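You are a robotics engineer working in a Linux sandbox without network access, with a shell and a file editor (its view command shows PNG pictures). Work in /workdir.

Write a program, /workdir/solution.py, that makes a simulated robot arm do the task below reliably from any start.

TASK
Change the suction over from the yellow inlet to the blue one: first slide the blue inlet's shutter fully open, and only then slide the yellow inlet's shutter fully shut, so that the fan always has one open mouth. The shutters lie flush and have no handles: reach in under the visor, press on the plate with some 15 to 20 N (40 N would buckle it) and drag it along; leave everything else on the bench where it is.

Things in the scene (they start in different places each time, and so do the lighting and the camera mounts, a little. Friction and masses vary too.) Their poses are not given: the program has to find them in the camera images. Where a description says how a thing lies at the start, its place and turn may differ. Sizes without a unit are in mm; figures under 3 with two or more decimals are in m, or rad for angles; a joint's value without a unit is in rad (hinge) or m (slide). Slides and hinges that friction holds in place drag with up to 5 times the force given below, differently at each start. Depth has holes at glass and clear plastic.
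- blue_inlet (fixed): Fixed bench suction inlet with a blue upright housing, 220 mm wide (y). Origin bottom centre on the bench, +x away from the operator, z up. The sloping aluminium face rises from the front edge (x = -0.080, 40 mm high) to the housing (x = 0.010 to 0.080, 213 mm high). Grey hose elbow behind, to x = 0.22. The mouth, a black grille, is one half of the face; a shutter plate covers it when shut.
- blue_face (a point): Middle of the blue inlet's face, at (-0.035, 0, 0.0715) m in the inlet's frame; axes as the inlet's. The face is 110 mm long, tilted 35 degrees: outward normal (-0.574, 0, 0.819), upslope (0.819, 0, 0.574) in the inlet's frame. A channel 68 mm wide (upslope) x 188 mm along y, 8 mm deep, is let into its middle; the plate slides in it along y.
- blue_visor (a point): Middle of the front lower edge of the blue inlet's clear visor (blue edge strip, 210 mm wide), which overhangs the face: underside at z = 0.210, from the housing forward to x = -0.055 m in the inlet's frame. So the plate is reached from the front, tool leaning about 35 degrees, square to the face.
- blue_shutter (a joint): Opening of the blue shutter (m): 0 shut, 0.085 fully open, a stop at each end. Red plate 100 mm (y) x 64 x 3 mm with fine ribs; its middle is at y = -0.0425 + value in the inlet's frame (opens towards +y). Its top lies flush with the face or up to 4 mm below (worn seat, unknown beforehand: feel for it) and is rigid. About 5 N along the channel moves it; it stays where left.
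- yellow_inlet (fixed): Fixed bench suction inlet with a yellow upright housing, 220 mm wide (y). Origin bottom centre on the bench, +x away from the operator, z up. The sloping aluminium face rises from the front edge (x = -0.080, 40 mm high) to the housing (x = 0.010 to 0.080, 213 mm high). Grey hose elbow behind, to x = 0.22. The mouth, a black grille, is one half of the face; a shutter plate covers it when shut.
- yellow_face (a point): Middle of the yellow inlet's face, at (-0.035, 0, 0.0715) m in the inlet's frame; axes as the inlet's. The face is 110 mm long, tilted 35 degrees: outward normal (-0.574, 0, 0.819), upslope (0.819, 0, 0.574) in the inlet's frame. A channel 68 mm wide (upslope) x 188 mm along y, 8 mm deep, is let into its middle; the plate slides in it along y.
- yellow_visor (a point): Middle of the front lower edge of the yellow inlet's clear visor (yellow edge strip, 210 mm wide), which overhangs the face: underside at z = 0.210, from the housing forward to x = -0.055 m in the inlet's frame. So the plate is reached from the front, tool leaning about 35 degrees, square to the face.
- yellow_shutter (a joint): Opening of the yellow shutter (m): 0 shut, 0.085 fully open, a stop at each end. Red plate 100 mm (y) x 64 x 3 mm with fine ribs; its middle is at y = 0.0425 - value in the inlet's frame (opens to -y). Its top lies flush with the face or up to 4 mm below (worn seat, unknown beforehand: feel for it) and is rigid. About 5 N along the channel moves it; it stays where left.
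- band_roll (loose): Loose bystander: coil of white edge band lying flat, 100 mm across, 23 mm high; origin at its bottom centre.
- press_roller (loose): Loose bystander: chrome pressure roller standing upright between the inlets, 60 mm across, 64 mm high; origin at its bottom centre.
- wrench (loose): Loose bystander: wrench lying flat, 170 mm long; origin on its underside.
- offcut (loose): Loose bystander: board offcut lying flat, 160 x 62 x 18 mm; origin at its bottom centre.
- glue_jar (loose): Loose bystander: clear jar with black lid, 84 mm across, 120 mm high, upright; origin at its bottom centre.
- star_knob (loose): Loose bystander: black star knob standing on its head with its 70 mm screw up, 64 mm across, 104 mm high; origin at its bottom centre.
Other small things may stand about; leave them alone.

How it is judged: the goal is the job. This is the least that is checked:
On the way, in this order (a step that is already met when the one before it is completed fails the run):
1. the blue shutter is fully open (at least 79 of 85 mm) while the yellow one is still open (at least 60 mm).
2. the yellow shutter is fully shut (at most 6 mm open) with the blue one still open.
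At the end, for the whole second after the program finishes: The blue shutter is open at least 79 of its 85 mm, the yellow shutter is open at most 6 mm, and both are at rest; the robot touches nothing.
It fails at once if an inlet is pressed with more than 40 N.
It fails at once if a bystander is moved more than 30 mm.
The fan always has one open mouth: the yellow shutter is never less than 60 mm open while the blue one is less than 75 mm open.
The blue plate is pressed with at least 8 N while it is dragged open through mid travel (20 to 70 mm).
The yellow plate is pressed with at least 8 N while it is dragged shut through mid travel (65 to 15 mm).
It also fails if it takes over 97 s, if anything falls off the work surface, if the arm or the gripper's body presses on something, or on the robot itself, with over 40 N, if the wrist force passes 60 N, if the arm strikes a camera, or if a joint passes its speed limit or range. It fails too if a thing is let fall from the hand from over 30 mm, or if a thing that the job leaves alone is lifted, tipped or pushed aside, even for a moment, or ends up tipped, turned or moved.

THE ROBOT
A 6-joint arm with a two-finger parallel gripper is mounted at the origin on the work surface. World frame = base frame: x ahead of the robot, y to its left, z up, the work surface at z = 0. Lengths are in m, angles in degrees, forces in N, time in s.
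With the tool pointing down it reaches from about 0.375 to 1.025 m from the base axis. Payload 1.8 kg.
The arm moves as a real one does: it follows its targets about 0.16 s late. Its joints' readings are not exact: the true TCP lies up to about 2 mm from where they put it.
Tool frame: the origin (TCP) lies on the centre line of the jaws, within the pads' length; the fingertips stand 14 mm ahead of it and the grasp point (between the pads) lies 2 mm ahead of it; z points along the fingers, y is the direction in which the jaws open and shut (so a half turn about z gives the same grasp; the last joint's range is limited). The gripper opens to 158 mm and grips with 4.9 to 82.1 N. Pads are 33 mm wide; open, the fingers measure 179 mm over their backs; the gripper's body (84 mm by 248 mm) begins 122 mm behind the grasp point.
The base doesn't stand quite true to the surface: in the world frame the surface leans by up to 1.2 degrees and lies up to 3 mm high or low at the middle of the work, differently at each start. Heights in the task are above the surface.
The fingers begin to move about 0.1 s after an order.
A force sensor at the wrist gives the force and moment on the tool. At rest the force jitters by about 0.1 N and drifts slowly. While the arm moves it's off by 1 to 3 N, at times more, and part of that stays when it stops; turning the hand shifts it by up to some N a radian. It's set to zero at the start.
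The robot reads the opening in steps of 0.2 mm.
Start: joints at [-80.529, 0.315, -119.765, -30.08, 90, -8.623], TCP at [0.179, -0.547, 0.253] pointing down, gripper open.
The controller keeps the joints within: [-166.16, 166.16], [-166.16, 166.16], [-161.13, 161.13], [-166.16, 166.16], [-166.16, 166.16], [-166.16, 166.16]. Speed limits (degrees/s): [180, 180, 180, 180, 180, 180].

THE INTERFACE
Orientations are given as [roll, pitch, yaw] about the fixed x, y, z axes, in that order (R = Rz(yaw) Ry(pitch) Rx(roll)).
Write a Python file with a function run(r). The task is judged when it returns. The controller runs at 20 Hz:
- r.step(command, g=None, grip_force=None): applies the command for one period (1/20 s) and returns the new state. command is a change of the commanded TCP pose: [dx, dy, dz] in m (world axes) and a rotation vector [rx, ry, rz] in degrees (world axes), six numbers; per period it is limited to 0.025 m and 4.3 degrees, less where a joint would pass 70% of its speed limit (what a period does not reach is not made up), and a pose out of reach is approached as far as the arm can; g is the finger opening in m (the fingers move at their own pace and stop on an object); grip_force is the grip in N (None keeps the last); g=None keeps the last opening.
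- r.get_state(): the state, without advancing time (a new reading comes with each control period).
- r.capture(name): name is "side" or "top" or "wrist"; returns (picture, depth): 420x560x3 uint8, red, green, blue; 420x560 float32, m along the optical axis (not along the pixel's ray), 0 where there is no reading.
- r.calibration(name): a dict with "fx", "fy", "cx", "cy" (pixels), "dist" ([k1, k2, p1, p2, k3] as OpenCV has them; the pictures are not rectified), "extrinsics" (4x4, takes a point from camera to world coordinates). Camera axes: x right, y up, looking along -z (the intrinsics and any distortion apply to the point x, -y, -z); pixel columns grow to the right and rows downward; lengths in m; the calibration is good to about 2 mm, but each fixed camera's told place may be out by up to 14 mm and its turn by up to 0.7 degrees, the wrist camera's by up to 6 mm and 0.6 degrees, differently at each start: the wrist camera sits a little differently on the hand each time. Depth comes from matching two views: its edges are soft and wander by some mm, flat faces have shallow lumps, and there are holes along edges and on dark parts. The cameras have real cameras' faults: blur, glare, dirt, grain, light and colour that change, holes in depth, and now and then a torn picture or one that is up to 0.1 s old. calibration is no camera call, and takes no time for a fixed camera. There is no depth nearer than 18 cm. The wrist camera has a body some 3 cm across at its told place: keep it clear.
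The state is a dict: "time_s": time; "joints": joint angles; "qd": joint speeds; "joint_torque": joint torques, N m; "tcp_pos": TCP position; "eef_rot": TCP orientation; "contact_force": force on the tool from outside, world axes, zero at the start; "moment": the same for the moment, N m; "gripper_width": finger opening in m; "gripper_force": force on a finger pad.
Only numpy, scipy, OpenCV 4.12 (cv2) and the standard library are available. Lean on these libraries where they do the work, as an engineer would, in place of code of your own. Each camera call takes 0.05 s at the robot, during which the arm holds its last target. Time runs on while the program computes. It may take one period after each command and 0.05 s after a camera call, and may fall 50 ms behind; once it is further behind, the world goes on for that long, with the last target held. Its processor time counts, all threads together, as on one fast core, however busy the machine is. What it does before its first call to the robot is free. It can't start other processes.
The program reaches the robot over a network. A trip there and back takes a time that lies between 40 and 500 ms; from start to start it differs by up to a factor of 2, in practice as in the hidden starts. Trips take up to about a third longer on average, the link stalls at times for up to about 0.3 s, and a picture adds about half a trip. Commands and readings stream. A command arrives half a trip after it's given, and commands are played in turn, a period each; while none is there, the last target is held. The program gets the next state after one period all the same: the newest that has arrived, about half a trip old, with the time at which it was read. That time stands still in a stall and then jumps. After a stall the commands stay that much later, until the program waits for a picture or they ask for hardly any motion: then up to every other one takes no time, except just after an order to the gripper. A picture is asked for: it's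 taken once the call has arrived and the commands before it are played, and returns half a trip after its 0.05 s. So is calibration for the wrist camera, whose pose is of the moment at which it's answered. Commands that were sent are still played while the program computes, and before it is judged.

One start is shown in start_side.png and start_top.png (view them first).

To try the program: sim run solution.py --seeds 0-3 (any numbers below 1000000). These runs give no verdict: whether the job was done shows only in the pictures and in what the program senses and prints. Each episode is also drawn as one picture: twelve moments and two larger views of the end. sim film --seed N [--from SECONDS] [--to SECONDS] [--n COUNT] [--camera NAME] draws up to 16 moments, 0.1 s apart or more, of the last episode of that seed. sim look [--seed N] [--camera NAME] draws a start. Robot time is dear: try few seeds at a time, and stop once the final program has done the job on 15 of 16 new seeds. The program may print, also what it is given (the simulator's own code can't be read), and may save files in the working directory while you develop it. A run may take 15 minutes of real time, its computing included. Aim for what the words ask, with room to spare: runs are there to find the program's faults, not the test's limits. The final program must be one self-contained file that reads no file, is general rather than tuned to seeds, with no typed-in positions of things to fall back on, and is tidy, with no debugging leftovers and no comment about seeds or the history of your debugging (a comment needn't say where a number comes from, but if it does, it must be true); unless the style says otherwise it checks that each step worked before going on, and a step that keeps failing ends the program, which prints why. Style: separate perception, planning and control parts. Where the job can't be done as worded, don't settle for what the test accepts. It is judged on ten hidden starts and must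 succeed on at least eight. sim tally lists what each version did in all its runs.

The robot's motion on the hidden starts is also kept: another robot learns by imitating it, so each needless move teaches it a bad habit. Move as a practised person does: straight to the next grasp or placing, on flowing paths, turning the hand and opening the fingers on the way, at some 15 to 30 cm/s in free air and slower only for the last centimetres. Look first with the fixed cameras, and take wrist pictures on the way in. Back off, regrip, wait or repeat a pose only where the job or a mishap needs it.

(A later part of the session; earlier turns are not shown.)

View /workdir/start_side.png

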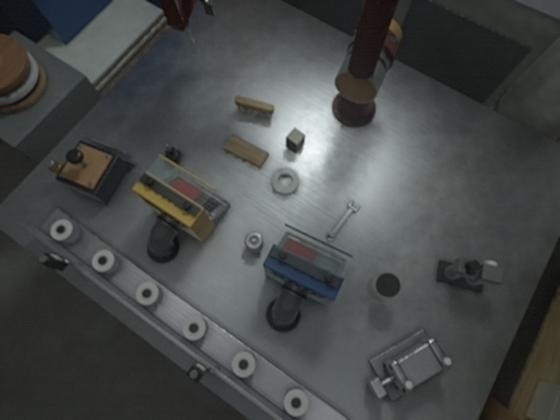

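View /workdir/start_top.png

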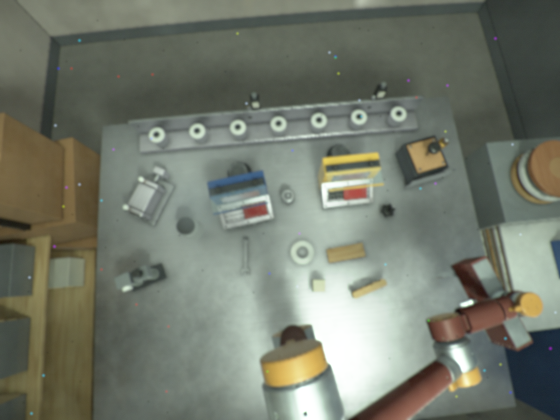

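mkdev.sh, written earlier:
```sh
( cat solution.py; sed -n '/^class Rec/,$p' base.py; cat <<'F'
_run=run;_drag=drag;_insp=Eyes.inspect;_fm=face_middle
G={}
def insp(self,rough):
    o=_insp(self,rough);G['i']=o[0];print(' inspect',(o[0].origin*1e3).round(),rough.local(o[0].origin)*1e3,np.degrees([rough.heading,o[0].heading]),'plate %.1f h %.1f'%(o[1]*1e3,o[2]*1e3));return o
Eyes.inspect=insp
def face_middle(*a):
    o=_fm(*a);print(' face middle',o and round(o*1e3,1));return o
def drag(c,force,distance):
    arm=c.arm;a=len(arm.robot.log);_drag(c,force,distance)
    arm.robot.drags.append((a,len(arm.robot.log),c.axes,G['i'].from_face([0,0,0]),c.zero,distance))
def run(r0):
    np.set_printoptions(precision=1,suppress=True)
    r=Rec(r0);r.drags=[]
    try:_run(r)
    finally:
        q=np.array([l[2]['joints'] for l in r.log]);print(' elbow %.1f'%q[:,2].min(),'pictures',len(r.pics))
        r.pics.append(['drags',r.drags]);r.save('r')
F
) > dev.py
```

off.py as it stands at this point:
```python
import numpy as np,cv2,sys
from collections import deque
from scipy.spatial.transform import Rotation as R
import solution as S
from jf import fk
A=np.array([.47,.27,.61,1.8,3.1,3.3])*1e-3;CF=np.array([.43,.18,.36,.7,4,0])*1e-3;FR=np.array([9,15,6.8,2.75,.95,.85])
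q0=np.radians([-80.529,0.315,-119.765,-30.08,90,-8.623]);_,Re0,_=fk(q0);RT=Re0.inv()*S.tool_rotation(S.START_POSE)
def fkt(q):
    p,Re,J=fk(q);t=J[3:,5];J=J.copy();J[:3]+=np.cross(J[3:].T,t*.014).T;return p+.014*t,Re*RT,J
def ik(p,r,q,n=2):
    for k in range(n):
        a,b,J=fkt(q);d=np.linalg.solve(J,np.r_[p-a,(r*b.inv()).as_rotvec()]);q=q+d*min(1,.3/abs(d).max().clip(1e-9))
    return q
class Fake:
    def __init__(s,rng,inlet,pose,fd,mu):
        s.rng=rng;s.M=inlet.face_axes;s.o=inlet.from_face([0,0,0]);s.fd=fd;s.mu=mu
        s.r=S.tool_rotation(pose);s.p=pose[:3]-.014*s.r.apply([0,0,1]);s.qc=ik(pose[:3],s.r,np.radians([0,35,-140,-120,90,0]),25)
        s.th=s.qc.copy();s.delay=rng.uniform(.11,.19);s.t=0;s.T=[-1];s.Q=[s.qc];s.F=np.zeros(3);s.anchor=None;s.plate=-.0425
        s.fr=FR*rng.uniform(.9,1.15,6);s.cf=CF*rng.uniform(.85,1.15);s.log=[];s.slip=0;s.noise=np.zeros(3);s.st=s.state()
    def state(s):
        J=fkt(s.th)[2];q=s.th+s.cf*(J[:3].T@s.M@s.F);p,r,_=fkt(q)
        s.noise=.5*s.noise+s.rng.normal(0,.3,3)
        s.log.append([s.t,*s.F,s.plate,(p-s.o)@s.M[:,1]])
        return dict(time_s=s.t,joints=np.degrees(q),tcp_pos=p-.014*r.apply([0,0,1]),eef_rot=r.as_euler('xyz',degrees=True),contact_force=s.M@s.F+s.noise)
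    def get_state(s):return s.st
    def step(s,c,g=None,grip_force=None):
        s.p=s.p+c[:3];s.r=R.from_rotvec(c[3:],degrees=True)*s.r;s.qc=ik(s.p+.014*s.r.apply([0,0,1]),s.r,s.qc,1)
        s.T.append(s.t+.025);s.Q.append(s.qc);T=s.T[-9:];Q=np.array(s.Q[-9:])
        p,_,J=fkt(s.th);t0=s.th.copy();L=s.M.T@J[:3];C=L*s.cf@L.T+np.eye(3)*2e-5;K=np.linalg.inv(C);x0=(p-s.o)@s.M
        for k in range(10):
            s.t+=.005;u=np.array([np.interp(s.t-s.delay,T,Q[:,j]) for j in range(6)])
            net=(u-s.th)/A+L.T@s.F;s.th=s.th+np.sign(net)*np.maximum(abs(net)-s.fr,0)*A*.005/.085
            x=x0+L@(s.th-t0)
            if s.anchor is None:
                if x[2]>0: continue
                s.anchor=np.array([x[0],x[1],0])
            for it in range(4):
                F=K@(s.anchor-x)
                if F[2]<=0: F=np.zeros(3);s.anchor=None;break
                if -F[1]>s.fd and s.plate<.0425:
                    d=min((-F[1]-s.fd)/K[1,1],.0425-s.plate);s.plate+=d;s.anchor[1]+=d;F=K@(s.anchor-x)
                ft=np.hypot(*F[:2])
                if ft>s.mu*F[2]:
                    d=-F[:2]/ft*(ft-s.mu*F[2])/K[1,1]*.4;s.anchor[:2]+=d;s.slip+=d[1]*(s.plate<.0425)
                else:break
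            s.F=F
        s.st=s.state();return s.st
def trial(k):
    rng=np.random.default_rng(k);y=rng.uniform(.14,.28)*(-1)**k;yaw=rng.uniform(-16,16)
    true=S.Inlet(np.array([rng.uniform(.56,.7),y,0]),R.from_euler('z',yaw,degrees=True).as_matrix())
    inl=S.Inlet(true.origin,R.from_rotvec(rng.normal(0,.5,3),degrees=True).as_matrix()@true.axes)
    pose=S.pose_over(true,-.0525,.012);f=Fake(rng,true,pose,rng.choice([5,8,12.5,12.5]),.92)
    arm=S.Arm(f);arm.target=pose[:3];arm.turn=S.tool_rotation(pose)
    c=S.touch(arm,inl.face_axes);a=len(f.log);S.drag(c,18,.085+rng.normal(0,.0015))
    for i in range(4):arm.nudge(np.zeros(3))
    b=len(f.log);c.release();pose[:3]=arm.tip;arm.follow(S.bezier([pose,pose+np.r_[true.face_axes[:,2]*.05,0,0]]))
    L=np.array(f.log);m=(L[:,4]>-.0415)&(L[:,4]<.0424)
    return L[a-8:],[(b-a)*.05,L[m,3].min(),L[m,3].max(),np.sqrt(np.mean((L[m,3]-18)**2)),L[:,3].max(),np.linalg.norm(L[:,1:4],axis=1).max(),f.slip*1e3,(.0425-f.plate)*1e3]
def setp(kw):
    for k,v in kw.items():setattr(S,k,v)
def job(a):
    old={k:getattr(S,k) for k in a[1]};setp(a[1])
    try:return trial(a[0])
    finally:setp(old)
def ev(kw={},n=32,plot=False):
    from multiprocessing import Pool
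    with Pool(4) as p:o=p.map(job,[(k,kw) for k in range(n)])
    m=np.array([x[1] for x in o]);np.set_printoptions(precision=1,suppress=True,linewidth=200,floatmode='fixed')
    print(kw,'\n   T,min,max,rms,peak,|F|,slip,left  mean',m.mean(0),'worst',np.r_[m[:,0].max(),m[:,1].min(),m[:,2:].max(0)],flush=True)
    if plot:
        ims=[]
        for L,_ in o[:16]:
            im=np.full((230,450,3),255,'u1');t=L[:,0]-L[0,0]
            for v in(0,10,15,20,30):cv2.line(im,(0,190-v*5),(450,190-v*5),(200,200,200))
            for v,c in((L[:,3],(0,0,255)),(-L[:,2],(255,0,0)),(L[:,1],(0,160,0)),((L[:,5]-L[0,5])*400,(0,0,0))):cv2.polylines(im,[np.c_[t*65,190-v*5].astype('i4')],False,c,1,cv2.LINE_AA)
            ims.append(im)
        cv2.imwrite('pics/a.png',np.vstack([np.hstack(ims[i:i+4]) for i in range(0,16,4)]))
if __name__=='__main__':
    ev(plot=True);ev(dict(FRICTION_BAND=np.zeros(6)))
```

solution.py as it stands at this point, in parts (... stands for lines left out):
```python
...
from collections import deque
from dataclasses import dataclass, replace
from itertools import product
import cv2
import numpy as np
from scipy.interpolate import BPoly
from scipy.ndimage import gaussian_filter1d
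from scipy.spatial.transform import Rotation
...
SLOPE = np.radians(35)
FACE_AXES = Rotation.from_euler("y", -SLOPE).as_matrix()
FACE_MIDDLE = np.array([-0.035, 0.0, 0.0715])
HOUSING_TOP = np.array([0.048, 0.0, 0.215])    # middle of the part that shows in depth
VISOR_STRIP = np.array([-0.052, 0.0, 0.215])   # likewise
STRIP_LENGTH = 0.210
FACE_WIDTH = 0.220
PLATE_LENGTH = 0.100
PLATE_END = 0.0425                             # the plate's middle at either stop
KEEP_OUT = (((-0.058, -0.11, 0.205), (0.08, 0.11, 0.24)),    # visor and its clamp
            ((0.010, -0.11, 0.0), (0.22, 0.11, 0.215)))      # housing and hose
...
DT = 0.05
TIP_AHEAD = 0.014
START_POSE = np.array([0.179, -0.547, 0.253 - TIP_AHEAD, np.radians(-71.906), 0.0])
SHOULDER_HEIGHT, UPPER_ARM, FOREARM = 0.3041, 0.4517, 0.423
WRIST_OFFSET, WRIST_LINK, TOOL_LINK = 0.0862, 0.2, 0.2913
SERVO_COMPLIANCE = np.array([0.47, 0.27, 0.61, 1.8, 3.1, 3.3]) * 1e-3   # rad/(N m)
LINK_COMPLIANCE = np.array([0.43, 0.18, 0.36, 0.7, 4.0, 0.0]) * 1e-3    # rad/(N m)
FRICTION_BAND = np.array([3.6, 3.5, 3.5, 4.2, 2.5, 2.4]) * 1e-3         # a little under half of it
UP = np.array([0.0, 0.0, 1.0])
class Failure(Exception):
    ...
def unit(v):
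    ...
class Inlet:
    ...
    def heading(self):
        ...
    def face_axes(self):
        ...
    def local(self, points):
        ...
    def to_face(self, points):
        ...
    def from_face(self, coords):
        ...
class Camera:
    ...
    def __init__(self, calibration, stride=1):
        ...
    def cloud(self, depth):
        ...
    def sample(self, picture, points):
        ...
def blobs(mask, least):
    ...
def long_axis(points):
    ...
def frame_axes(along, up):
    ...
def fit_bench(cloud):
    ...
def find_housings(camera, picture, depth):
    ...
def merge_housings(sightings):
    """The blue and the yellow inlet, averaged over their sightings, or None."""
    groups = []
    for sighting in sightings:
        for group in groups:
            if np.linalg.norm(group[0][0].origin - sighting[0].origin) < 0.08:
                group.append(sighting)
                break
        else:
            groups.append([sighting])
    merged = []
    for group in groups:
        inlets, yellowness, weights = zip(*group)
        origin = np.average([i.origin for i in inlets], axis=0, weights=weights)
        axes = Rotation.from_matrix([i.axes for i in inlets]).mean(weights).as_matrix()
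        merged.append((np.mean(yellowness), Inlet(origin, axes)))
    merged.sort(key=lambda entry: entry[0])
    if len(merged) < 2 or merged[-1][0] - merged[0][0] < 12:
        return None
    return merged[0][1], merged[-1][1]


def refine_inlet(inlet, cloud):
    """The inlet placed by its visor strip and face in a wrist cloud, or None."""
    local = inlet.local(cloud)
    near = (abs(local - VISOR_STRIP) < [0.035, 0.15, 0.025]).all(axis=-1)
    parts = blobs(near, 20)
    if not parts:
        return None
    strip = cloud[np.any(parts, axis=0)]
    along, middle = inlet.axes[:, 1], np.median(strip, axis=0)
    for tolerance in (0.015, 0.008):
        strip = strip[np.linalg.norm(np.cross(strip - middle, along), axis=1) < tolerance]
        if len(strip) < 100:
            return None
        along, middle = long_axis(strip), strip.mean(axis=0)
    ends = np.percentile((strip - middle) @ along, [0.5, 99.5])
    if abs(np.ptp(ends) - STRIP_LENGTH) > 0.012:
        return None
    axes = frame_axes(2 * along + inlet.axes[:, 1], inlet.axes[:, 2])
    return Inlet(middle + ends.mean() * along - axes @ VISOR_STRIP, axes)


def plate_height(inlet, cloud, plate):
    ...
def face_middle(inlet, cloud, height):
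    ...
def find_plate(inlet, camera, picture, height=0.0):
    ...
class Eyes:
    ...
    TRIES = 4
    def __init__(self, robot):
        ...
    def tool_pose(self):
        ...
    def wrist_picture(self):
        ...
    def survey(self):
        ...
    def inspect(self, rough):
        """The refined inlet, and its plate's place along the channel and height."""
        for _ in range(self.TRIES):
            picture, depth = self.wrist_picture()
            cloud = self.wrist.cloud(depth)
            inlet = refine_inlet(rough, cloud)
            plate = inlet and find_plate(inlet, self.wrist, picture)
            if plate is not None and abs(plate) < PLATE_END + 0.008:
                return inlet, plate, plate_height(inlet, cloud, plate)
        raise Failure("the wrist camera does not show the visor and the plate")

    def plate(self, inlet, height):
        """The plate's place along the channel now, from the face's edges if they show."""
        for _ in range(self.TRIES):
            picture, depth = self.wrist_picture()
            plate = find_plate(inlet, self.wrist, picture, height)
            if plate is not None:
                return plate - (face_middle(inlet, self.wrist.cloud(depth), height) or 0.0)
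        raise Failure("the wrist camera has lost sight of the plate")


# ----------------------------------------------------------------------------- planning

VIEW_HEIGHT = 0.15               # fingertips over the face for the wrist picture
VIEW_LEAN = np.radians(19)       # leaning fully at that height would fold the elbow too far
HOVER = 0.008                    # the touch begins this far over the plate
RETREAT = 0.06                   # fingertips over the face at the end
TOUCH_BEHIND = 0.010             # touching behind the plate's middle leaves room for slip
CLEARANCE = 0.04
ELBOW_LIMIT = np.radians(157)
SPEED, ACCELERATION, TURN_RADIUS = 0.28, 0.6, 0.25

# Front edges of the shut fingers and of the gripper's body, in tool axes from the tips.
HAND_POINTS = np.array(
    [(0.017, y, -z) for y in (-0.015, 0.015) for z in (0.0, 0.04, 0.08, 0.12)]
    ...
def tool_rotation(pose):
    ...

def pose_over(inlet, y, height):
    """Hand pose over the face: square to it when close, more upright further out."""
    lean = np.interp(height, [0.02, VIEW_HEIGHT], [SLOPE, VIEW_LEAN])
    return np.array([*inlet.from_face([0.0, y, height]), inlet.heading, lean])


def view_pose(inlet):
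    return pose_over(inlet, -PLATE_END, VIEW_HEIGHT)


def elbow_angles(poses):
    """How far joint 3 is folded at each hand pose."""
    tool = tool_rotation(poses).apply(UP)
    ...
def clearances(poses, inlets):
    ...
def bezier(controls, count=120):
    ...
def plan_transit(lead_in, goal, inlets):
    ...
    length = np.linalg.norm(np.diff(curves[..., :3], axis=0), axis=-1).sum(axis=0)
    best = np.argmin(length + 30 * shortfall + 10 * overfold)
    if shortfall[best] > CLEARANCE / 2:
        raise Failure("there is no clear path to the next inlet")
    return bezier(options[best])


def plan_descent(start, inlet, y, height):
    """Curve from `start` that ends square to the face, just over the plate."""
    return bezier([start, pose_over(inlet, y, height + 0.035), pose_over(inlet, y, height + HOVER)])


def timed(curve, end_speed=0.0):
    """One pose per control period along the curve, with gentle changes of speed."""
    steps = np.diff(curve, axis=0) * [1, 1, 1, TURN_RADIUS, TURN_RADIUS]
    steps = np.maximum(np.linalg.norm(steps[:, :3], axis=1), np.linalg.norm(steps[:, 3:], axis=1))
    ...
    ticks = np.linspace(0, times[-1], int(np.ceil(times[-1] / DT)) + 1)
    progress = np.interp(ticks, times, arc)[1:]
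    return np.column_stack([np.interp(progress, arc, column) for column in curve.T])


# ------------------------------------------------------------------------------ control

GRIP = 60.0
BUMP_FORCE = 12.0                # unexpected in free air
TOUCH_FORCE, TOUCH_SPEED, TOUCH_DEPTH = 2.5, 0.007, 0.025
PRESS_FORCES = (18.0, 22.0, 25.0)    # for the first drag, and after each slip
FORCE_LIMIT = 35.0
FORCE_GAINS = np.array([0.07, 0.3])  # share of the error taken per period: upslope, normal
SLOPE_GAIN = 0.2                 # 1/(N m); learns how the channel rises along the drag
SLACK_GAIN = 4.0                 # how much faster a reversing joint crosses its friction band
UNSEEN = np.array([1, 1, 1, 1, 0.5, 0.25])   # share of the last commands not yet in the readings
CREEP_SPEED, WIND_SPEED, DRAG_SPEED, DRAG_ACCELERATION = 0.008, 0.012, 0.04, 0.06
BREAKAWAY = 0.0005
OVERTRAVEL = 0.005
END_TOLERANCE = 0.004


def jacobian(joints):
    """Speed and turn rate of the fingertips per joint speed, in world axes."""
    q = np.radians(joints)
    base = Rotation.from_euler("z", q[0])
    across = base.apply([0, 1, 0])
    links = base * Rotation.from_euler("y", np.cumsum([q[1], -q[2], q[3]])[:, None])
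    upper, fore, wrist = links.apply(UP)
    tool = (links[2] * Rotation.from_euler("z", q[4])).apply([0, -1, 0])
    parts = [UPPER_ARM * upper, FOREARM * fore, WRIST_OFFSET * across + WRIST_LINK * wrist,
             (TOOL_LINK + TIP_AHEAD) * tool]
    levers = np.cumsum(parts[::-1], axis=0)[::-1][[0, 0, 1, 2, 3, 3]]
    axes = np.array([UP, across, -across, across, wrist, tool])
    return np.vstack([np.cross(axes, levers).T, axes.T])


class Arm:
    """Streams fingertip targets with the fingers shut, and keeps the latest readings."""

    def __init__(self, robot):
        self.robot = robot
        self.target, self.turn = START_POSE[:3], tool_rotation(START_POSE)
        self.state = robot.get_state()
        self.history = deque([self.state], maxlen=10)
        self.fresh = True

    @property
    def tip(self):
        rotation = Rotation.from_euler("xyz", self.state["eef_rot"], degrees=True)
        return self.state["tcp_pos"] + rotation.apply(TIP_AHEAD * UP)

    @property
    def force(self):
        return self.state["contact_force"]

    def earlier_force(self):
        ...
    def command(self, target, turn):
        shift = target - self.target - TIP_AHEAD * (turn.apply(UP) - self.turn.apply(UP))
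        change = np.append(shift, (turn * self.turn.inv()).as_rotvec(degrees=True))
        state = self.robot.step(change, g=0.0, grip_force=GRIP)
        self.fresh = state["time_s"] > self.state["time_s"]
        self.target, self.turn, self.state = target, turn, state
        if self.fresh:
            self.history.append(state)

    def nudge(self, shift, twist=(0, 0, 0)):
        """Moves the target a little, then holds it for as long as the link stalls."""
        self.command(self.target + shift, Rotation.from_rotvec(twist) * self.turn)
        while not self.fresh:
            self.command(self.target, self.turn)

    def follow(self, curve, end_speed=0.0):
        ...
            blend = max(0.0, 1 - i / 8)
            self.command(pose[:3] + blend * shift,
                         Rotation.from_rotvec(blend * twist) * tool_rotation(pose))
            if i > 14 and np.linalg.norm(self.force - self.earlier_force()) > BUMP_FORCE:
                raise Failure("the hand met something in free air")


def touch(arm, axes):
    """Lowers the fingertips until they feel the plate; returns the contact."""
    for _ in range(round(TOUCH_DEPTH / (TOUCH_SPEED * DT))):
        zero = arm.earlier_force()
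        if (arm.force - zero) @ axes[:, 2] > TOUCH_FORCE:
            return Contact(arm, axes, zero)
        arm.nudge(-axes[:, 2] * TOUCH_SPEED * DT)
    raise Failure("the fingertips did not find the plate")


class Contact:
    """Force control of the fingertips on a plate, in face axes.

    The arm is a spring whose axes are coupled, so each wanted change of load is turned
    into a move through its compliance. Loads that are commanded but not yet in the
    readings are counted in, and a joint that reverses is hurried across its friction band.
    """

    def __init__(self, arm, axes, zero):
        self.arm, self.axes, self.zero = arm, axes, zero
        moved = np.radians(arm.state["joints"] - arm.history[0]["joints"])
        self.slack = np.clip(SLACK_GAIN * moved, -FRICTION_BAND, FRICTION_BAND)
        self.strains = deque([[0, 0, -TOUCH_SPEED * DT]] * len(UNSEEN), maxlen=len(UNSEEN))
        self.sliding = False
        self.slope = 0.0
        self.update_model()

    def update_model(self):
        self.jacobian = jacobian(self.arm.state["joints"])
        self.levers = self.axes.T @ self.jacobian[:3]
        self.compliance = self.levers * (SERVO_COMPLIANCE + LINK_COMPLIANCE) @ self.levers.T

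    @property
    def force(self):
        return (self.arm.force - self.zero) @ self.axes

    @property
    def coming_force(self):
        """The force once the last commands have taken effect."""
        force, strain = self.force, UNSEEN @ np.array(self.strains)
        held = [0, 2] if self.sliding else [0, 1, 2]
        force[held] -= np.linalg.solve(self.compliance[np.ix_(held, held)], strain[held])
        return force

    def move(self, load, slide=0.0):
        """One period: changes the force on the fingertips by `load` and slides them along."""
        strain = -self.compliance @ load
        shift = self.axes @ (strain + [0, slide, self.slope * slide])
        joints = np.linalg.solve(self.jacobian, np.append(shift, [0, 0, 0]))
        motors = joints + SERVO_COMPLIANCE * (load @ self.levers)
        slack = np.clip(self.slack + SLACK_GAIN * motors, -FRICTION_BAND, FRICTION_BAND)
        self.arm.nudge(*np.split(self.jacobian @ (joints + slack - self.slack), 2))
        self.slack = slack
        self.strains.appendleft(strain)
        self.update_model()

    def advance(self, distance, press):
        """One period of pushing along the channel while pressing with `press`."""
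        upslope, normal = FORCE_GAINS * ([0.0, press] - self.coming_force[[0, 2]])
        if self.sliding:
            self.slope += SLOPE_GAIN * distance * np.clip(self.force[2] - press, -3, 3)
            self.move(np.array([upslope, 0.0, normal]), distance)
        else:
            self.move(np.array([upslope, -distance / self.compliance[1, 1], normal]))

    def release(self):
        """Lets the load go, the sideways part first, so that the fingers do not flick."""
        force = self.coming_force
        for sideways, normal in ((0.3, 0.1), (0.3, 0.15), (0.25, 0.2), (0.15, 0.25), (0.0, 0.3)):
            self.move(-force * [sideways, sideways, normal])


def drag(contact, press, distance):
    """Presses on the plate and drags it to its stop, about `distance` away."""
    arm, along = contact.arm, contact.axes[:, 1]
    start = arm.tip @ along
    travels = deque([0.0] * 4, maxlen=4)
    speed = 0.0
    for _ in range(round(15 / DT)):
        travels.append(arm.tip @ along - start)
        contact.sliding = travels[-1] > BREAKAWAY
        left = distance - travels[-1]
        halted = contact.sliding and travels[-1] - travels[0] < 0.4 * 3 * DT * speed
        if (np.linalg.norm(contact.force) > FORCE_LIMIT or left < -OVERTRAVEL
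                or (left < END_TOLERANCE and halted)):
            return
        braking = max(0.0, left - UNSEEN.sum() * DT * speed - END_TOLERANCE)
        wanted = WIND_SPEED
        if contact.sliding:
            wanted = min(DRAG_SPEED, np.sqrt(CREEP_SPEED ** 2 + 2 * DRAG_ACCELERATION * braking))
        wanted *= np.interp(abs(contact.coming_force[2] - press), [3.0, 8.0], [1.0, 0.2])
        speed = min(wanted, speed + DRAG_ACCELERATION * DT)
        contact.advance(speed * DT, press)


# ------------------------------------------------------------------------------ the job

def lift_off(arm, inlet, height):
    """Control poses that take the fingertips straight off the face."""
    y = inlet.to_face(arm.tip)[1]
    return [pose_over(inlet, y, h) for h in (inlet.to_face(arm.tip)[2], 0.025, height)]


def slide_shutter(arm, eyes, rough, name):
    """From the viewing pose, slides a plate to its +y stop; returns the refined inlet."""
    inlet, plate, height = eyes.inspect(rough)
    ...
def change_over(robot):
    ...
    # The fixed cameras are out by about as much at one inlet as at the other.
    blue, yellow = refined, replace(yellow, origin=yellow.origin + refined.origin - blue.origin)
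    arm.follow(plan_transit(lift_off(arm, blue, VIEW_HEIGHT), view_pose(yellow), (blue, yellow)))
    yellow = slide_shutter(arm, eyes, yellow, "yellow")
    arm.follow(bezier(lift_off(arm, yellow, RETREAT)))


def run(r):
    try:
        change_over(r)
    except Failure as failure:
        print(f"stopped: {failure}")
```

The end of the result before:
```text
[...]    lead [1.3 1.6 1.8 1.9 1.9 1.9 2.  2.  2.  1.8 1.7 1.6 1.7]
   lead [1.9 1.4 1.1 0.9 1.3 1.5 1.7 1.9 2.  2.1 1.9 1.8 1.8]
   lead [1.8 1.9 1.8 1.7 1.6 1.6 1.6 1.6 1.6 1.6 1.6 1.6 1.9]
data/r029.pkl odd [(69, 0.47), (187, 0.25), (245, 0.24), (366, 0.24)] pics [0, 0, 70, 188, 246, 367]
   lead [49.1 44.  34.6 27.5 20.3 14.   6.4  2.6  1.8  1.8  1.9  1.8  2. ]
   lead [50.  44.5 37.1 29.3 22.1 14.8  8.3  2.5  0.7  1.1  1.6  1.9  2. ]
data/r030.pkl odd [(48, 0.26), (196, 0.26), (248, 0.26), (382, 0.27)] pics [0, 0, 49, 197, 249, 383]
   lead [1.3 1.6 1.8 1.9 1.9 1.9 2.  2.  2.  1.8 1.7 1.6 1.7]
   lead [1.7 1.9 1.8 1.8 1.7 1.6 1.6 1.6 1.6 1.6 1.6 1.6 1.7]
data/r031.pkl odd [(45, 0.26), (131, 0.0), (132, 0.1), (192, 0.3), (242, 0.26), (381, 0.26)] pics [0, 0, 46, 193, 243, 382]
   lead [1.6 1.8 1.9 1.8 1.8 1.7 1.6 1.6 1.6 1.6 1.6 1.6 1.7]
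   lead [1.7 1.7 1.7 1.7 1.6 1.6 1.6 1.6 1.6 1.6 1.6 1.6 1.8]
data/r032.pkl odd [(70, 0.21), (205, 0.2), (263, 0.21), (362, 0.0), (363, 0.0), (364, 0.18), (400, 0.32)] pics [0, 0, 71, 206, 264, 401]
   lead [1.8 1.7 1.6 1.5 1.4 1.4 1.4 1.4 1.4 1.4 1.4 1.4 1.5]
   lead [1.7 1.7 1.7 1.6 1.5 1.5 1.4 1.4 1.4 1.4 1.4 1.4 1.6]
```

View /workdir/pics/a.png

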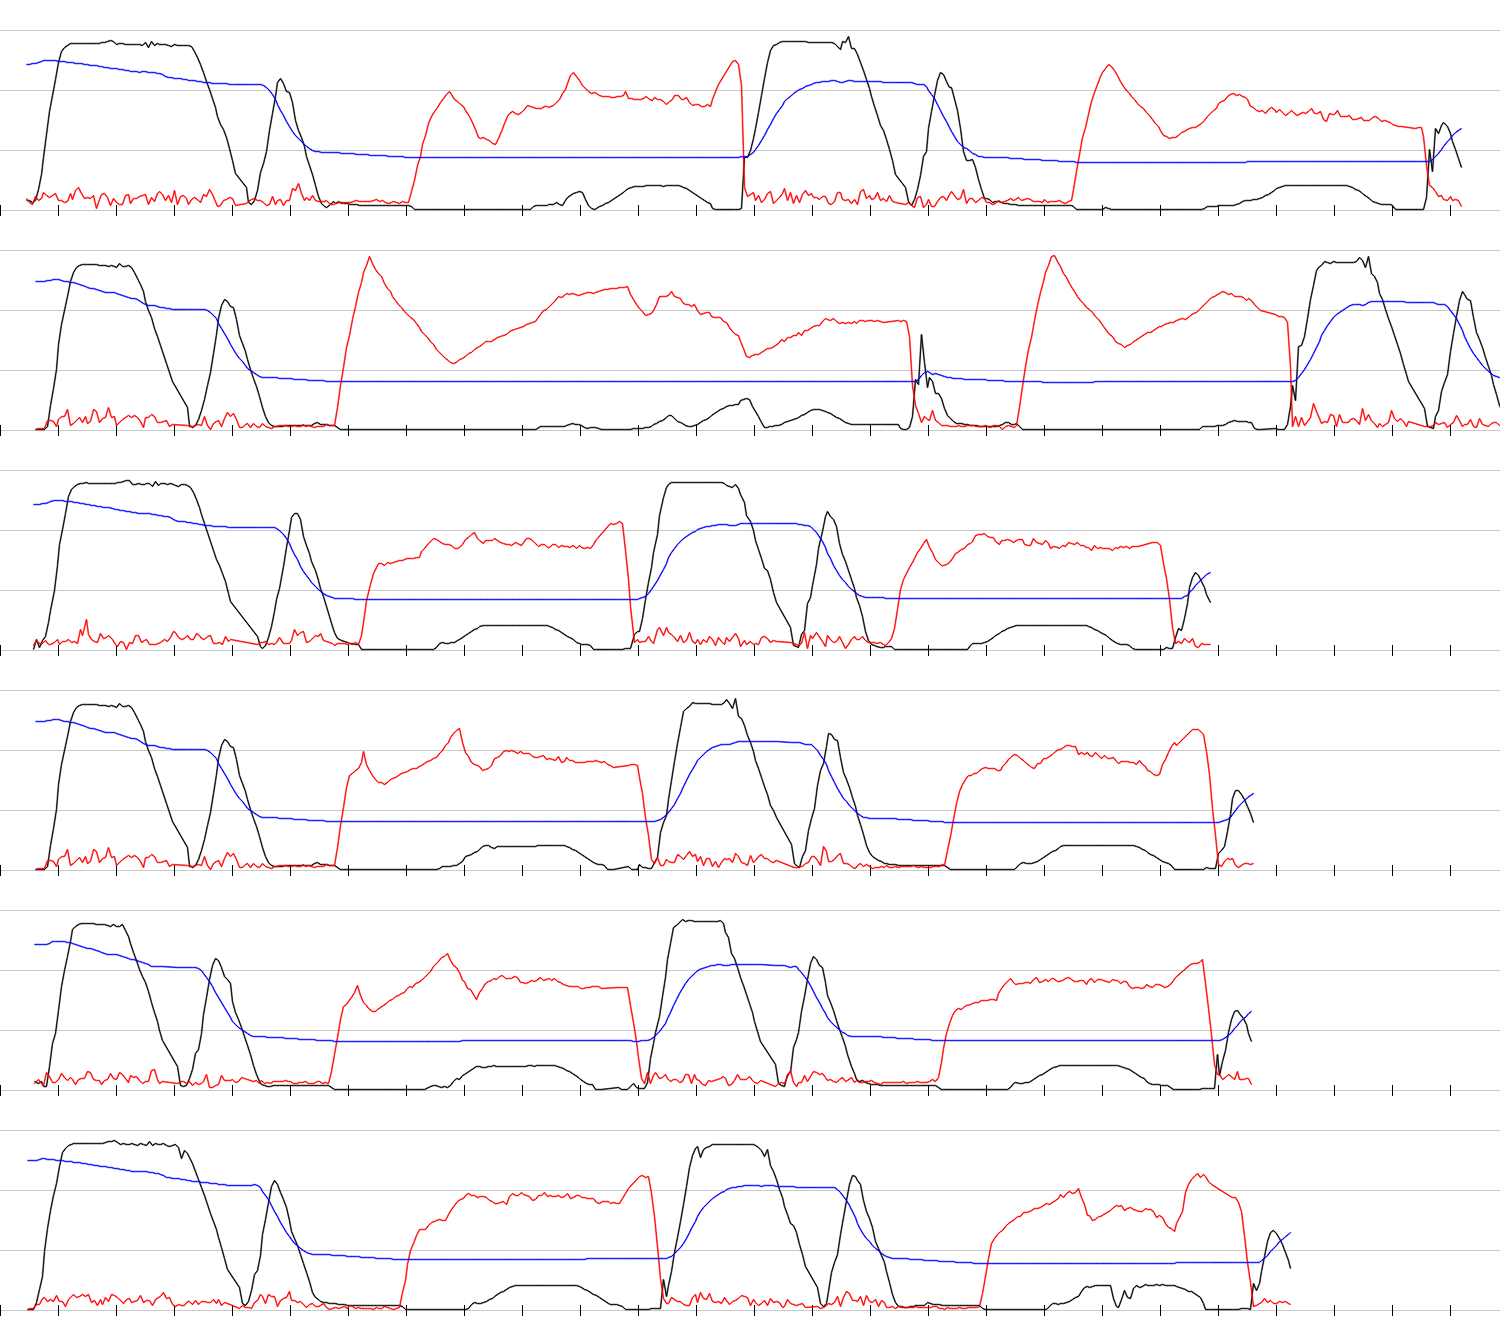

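```bash
cd /workdir; python3 - <<'E'
s=open('solution.py').read()
def rep(a,b):
    global s
    assert s.count(a)==1,a
    s=s.replace(a,b)
rep('''        """The refined inlet, and its plate's place along the channel and height."""
        for _ in range(self.TRIES):
            picture, depth = self.wrist_picture()
            cloud = self.wrist.cloud(depth)
            inlet = refine_inlet(rough, cloud)
            plate = inlet and find_plate(inlet, self.wrist, picture)
            if plate is not None and abs(plate) < PLATE_END + 0.008:
                return inlet, plate, plate_height(inlet, cloud, plate)
        raise Failure("the wrist camera does not show the visor and the plate")
''','''        """The refined inlet, its plate's place along the channel and its height, or None."""
        picture, depth = self.wrist_picture()
        cloud = self.wrist.cloud(depth)
        inlet = refine_inlet(rough, cloud)
        plate = inlet and find_plate(inlet, self.wrist, picture)
        if plate is None or abs(plate) > PLATE_END + 0.008:
            return None
        return inlet, plate, plate_height(inlet, cloud, plate)
''')
rep('''        """The plate's place along the channel now, from the face's edges if they show."""''','''        """The plate's place along the channel, from the face's edges if they show, or None."""''')
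rep('''        raise Failure("the wrist camera has lost sight of the plate")
''','''        return None
''')
rep('''HOVER = 0.008                    # the touch begins this far over the plate
''','''VIEW_PLACES = (-PLATE_END, -0.015, 0.015)   # along the channel; the later ones dodge glare
FIRST_HOVER = 0.010              # the touch begins this far over the plate as it is seen,
HOVER = 0.005                    # or this far once the camera's error in height has been felt
''')
rep('''def view_pose(inlet):
    return pose_over(inlet, -PLATE_END, VIEW_HEIGHT)''','''def view_pose(inlet, y=VIEW_PLACES[0]):
    return pose_over(inlet, y, VIEW_HEIGHT)''')
rep('''def plan_descent(start, inlet, y, height):
    """Curve from `start` that ends square to the face, just over the plate."""
    return bezier([start, pose_over(inlet, y, height + 0.035), pose_over(inlet, y, height + HOVER)])
''','''def plan_descent(lead_in, inlet, plate, height):
    """Curve through the `lead_in` poses that comes down squarely to `height` over the plate."""
    y = plate - TOUCH_BEHIND
    return bezier([*lead_in, pose_over(inlet, y, height + 0.025), pose_over(inlet, y, height)])


def lift_off(tip, inlet, height):
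    """Control poses that take the fingertips straight off the face."""
    _, y, start = inlet.to_face(tip)
    return [pose_over(inlet, y, h) for h in (start, 0.025, height)]
''')
a=s.index('GRIP = 60.0');b=s.index('def jacobian')
s=s[:a]+'''GRIP = 60.0
STALL = 0.08                     # s by which the readings fall behind when the link stalls
BUMP_FORCE = 12.0                # more than this is not expected in free air
TOUCH_SPEED, TOUCH_DEPTH = 0.007, 0.025
TOUCH_LEAD = (0.0022, 0.003)     # the target slows when it is this far ahead of the fingertips
TOUCH_FORCE, SURE_TOUCH_FORCE = 2.5, 6.0
PRESS_FORCES = (18.0, 21.0, 24.0)    # for the first drag, and after each slip
LEAST_PRESS, FORCE_LIMIT = 10.0, 35.0
FORCE_GAINS = np.array([0.07, 0.3])  # share of the error taken per period: upslope, normal
SLOPE_GAIN = 0.2                 # 1/(N m); learns how the channel rises along the drag
SLACK_GAIN = 4.0                 # how much faster a reversing joint crosses its friction band
UNSEEN = np.array([1, 1, 1, 1, 0.5, 0.25])   # share of the last commands not yet in the readings
LOADING_SPEED, DRAG_SPEED, CREEP_SPEED, DRAG_ACCELERATION = 0.012, 0.04, 0.008, 0.06
BREAKAWAY = 0.0005               # travel that shows that the plate has begun to slide
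STOP_ZONE, OVERTRAVEL = 0.004, 0.005     # the stop is felt for this far before and after its place
END_TOLERANCE = 0.003


'''+s[b:]
rep('''        self.fresh = True

''','''        self.stalled = False

''')
rep('''        self.fresh = state["time_s"] > self.state["time_s"]
        self.target, self.turn, self.state = target, turn, state
        if self.fresh:
            self.history.append(state)

    def nudge(self, shift, twist=(0, 0, 0)):
        """Moves the target a little, then holds it for as long as the link stalls."""
        self.command(self.target + shift, Rotation.from_rotvec(twist) * self.turn)
        while not self.fresh:
            self.command(self.target, self.turn)
''','''        self.clock = max(self.clock + DT, state["time_s"])
        self.stalled |= self.clock - state["time_s"] > STALL
        self.target, self.turn, self.state = target, turn, state
        self.history.append(state)

    def nudge(self, shift, twist=(0, 0, 0)):
        """Moves the target a little; returns whether a stall had to be waited out.

        A stall leaves commands queued, and force control cannot bear that delay.
        The wrist camera's calibration is answered once the queue has been played.
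        """
        self.command(self.target + shift, Rotation.from_rotvec(twist) * self.turn)
        if not self.stalled:
            return False
        self.robot.calibration("wrist")
        self.resume()
        return True
''')
rep('''        self.state = robot.get_state()
        self.history = deque([self.state], maxlen=10)
        self.stalled = False
''','''        self.resume()
        self.history = deque([self.state], maxlen=10)

    def resume(self):
        """Takes up the readings after a camera call, which has emptied the command queue."""
        self.state = self.robot.get_state()
        self.clock, self.stalled = self.state["time_s"], False
''')
a=s.index('def touch(');b=s.index('class Contact')
s=s[:a]+s[b:]
rep('''        self.arm.nudge(*np.split(self.jacobian @ (joints + slack - self.slack), 2))
        self.slack = slack
        self.strains.appendleft(strain)
''','''        self.waited = self.arm.nudge(*np.split(self.jacobian @ (joints + slack - self.slack), 2))
        self.slack = slack
        self.strains.appendleft(strain)
        if self.waited:
            self.settle()
''')
rep('''        self.sliding = False
''','''        self.sliding = self.waited = False
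''')
rep('''    @property
    def force(self):
        return (self.arm.force''','''    def settle(self):
        """Allows for a wait, in which all but the last commands have taken effect."""
        self.strains.extendleft(np.zeros((4, 3)))

    @property
    def force(self):
        return (self.arm.force''')
a=s.index('def drag(');b=s.index('def run(r)')
s=s[:a]+'''def touch(arm, axes):
    """Lowers the fingertips until they feel the plate; returns the contact."""
    normal, start = axes[:, 2], arm.target
    while (start - arm.target) @ normal < TOUCH_DEPTH:
        zero = arm.earlier_force()
        lead = (arm.tip - arm.target) @ normal
        needed = TOUCH_FORCE if lead < TOUCH_LEAD[1] else SURE_TOUCH_FORCE
        if (arm.force - zero) @ normal > needed:
            return Contact(arm, axes, zero)
        arm.nudge(-normal * TOUCH_SPEED * DT * np.interp(lead, TOUCH_LEAD, [1.0, 0.25]))
    raise Failure("the fingertips did not find the plate")


def drag(contact, press, distance):
    """Presses on the plate and drags it to its stop, about `distance` away.

    Returns whether the stop was felt there.
    """
    arm, along = contact.arm, contact.axes[:, 1]
    start = arm.tip @ along
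    travels, speeds = deque([0.0] * 4, maxlen=4), deque([0.0] * 8, maxlen=8)
    for _ in range(round(12 / DT)):
        travels.append(arm.tip @ along - start)
        contact.sliding = travels[-1] > BREAKAWAY
        left = distance - travels[-1]
        pace = (travels[-1] - travels[0]) / (3 * DT)
        if contact.sliding and left < STOP_ZONE and pace < 0.4 * min(speeds) and min(speeds) > 0:
            return True
        if left < -OVERTRAVEL or np.linalg.norm(contact.force) > FORCE_LIMIT:
            break
        wanted = LOADING_SPEED
        if contact.sliding:
            braking = max(0.0, left - UNSEEN.sum() * DT * speeds[-1] - STOP_ZONE)
            wanted = min(DRAG_SPEED, np.sqrt(CREEP_SPEED ** 2 + 2 * DRAG_ACCELERATION * braking))
        wanted *= np.interp(abs(contact.coming_force[2] - press), [3.0, 8.0], [1.0, 0.2])
        if contact.force[2] < LEAST_PRESS or contact.waited:
            wanted = 0.0
        speeds.append(min(wanted, speeds[-1] + DRAG_ACCELERATION * DT))
        contact.advance(speeds[-1] * DT, press)
    return False


# ------------------------------------------------------------------------------ the job

def look_at(arm, eyes, rough, name):
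    """Inspects an inlet from its viewing pose; returns the pose used and the findings."""
    view = view_pose(rough)
    for y in VIEW_PLACES:
        if y != VIEW_PLACES[0]:
            arm.follow(bezier([view, view_pose(rough, y)]))
            view = view_pose(rough, y)
        findings = eyes.inspect(rough)
        arm.resume()
        if findings:
            return view, *findings
    raise Failure(f"the wrist camera does not show the {name} visor and plate")


def slide_shutter(arm, eyes, rough, name, height_error=None):
    """From the viewing pose, slides a plate to its +y stop.

    Returns the refined inlet and how much higher the plate was felt than seen.
    """
    view, inlet, plate, height = look_at(arm, eyes, rough, name)
    lead_in = [view]
    for press in PRESS_FORCES:
        hover = FIRST_HOVER if height_error is None else height_error + HOVER
        arm.follow(plan_descent(lead_in, inlet, plate, height + hover), TOUCH_SPEED)
        contact = touch(arm, inlet.face_axes)
        height_error = inlet.to_face(arm.tip)[2] - height
        stop_felt = drag(contact, press, PLATE_END - plate)
        plate = eyes.plate(inlet, height)
        arm.resume()
        contact.settle()
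        contact.release()
        if stop_felt if plate is None else PLATE_END - plate < END_TOLERANCE:
            print(f"the {name} plate is at its stop")
            return inlet, height_error
        if plate is None:
            break
        print(f"the {name} plate is {1000 * (PLATE_END - plate):.0f} mm short of its stop")
        lead_in = lift_off(arm.tip, inlet, 0.025)
    arm.follow(bezier(lift_off(arm.tip, inlet, RETREAT)))
    raise Failure(f"the {name} plate could not be confirmed at its stop")


def change_over(robot):
    eyes = Eyes(robot)
    blue, yellow = eyes.survey()
    arm = Arm(robot)
    arm.follow(plan_transit([START_POSE], view_pose(blue), (blue, yellow)))
    refined, height_error = slide_shutter(arm, eyes, blue, "blue")
    # The fixed cameras are out by about as much at one inlet as at the other.
    blue, yellow = refined, replace(yellow, origin=yellow.origin + refined.origin - blue.origin)
    lead_in = lift_off(arm.tip, blue, VIEW_HEIGHT)
    arm.follow(plan_transit(lead_in, view_pose(yellow), (blue, yellow)))
    yellow, _ = slide_shutter(arm, eyes, yellow, "yellow", height_error)
    arm.follow(bezier(lift_off(arm.tip, yellow, RETREAT)))


'''+s[b:]
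open('solution.py','w').write(s)
m=open('mkdev.sh').read()
m=m.replace("o=_insp(self,rough);G","o=_insp(self,rough)\n    if not o: print(' INSPECT FAILED');return o\n    G")
m=m.replace("a=len(arm.robot.log);_drag(c,force,distance)","a=len(arm.robot.log);o=_drag(c,force,distance);print(' felt',o)").replace("c.zero,distance))","c.zero,distance));return o")
m=m.replace("def face_middle(*a):\n    o=_fm(*a);print(' face middle',o and round(o*1e3,1));return o","_pl=Eyes.plate\ndef pl(*a):\n    o=_pl(*a);print(' left',o and round(42.5-o*1e3,1));return o\nEyes.plate=pl\ndef face_middle(*a):\n    o=_fm(*a)\n    if o is None: print(' NO FACE EDGES')\n    return o")
open('mkdev.sh','w').write(m)
E
sh mkdev.sh; sed -i 's/arm=S.Arm(f);/arm=S.Arm(f);/' off.py; OMP_NUM_THREADS=1 python3 -c "
from off import *
ev(n=48)"; sim run dev.py --seeds 5-10 | grep -v drawn; python3 pl.py $(ls data/r*|tail -6)
```

View /workdir/pics/a.png

```text
{} 
   T,min,max,rms,peak,|F|,slip,left  mean [ 4.8 16.2 21.8  1.5 22.3 25.4  0.0  0.0] worst [ 6.1 11.2 26.1  3.3 26.1 30.6  0.0  0.0]
seed 5: ran (20.0 s, 0.05 s of it while the program computed)
  peaks (forces smoothed over 0.04 s; joint_speed as a share of its limit): {'wrist_N': 29.12, 'joint_speed': 0.68}
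  printed:
     inspect [ 561. -164.   -0.] [ 8.5 -1.   5. ] [-3.3 -3.8] plate -31.5 h -3.8
     felt True
     left -1.1
    the blue plate is at its stop
     inspect [643. 158.   6.] [ 2.   4.7 -0.3] [-8.9 -9.4] plate -39.5 h -5.2
     felt True
     left -1.7
    the yellow plate is at its stop
     elbow -157.9 pictures 6
    /workdir/data/r033.pkl
seed 6: ran (25.76 s, 0.05 s of it while the program computed)
  peaks (forces smoothed over 0.04 s; joint_speed as a share of its limit): {'wrist_N': 26.71, 'joint_speed': 0.62}
  printed:
     inspect [591. 161.  11.] [-0.2 -1.9  5.2] [-1.  -0.9] plate -40.5 h -6.3
     felt True
     left -1.9
    the blue plate is at its stop
     inspect [ 673. -256.    8.] [  0.6 -10.7  -2.6] [-6.4 -6.3] plate -30.5 h -2.6
     felt True
     left -1.0
    the yellow plate is at its stop
     elbow -155.4 pictures 6
    /workdir/data/r036.pkl
seed 7: ran (22.23 s, 0.05 s of it while the program computed)
  peaks (forces smoothed over 0.04 s; joint_speed as a share of its limit): {'wrist_N': 25.12, 'joint_speed': 0.49}
  printed:
     inspect [ 626. -142.    5.] [0.6 0.7 3.5] [-0.8 -0.7] plate -37.5 h -3.0
     felt True
     left -1.0
    the blue plate is at its stop
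     inspect [680. 178.  12.] [2.8 1.7 0.7] [4.7 4.1] plate -34.5 h -3.0
     felt True
     left -0.7
    the yellow plate is at its stop
     elbow -151.0 pictures 6
    /workdir/data/r034.pkl
seed 8: ran (24.31 s, 0.05 s of it while the program computed)
  peaks (forces smoothed over 0.04 s; joint_speed as a share of its limit): {'wrist_N': 25.92, 'joint_speed': 0.53}
  printed:
     inspect [611. 224.   4.] [ 2.9 15.   0.5] [9.5 9.7] plate -37.5 h -3.8
     felt True
     left 0.1
    the blue plate is at its stop
     inspect [ 695. -151.    4.] [  1.2 -10.2  -1. ] [-2.6 -2.9] plate -33.5 h -3.4
     felt True
     left -0.5
    the yellow plate is at its stop
     elbow -153.0 pictures 6
    /workdir/data/r035.pkl
seed 9: ran (22.48 s, 0.05 s of it while the program computed)
  peaks (forces smoothed over 0.04 s; joint_speed as a share of its limit): {'wrist_N': 25.94, 'joint_speed': 0.46}
  printed:
     inspect [ 691. -199.    5.] [ -2.9 -12.7  10.6] [2.5 2.2] plate -36.5 h -3.3
     felt True
     left -2.3
    the blue plate is at its stop
     inspect [682. 203.   3.] [-0.5  5.1 -1.6] [8.2 7.7] plate -37.5 h -3.2
     felt True
     left -1.5
    the yellow plate is at its stop
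     elbow -140.2 pictures 6
    /workdir/data/r037.pkl
seed 10: ran (24.37 s, 0.05 s of it while the program computed)
  peaks (forces smoothed over 0.04 s; joint_speed as a share of its limit): {'wrist_N': 26.9, 'joint_speed': 0.51}
  printed:
     inspect [633. 190.   3.] [ 1.9 -1.2 -3. ] [-8.6 -8.1] plate -31.5 h -4.4
     felt True
     left -0.5
    the blue plate is at its stop
     inspect [ 648. -233.   -1.] [ -2.  -11.6   3.5] [8.  8.5] plate -40.5 h -4.9
     felt True
     left -0.8
    the yellow plate is at its stop
     elbow -152.8 pictures 6
    /workdir/data/r038.pkl
6 run
data/r033.pkl T 5.5 Fn 17.1..22.3 Fn max 23.4 drag 12.3 |F| 25.6 travel-dist -0.5 u [-0.4 -0. ] n [0.1 0. ]
data/r033.pkl T 5.1 Fn 16.7..20.9 Fn max 26.2 drag 9.5 |F| 29.0 travel-dist -0.8 u [-0.6 -1. ] n [0.3 0.8]
data/r034.pkl T 5.7 Fn 17.0..20.9 Fn max 20.9 drag 10.8 |F| 23.4 travel-dist -0.2 u [-0.6  0.3] n [-4.7 -5. ]
data/r034.pkl T 5.5 Fn 16.6..20.8 Fn max 20.8 drag 12.2 |F| 24.9 travel-dist 0.1 u [-0.5  0.1] n [-4.9 -5. ]
data/r035.pkl T 5.4 Fn 16.0..21.7 Fn max 21.7 drag 12.3 |F| 24.9 travel-dist -0.3 u [-0.5 -0.6] n [-5.7 -5.2]
data/r035.pkl T 6.2 Fn 16.8..23.7 Fn max 23.7 drag 12.5 |F| 26.9 travel-dist 0.3 u [-0.4 -0.6] n [-5.7 -5. ]
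data/r036.pkl T 5.7 Fn 17.0..20.8 Fn max 22.2 drag 10.5 |F| 25.2 travel-dist 0.9 u [-0.6 -0.3] n [-10. -10.]
data/r036.pkl T 7.0 Fn 15.0..25.3 Fn max 25.3 drag 12.2 |F| 28.2 travel-dist 1.0 u [-0.4 -0.6] n [-6.  -5.6]
data/r037.pkl T 6.1 Fn 15.4..24.3 Fn max 24.3 drag 12.3 |F| 27.4 travel-dist 1.2 u [-0.6 -0.1] n [-4.5 -4.7]
data/r037.pkl T 5.4 Fn 13.8..19.7 Fn max 20.4 drag 12.5 |F| 23.9 travel-dist -0.8 u [-0.5 -0.3] n [-5.1 -5. ]
data/r038.pkl T 5.4 Fn 16.9..19.4 Fn max 22.6 drag 12.4 |F| 26.8 travel-dist -0.1 u [-0.6 -0.6] n [-3.4 -3.7]
data/r038.pkl T 6.4 Fn 15.0..25.8 Fn max 25.8 drag 12.4 |F| 28.7 travel-dist 1.8 u [-0.2 -0.3] n [-4.  -4.2]
```

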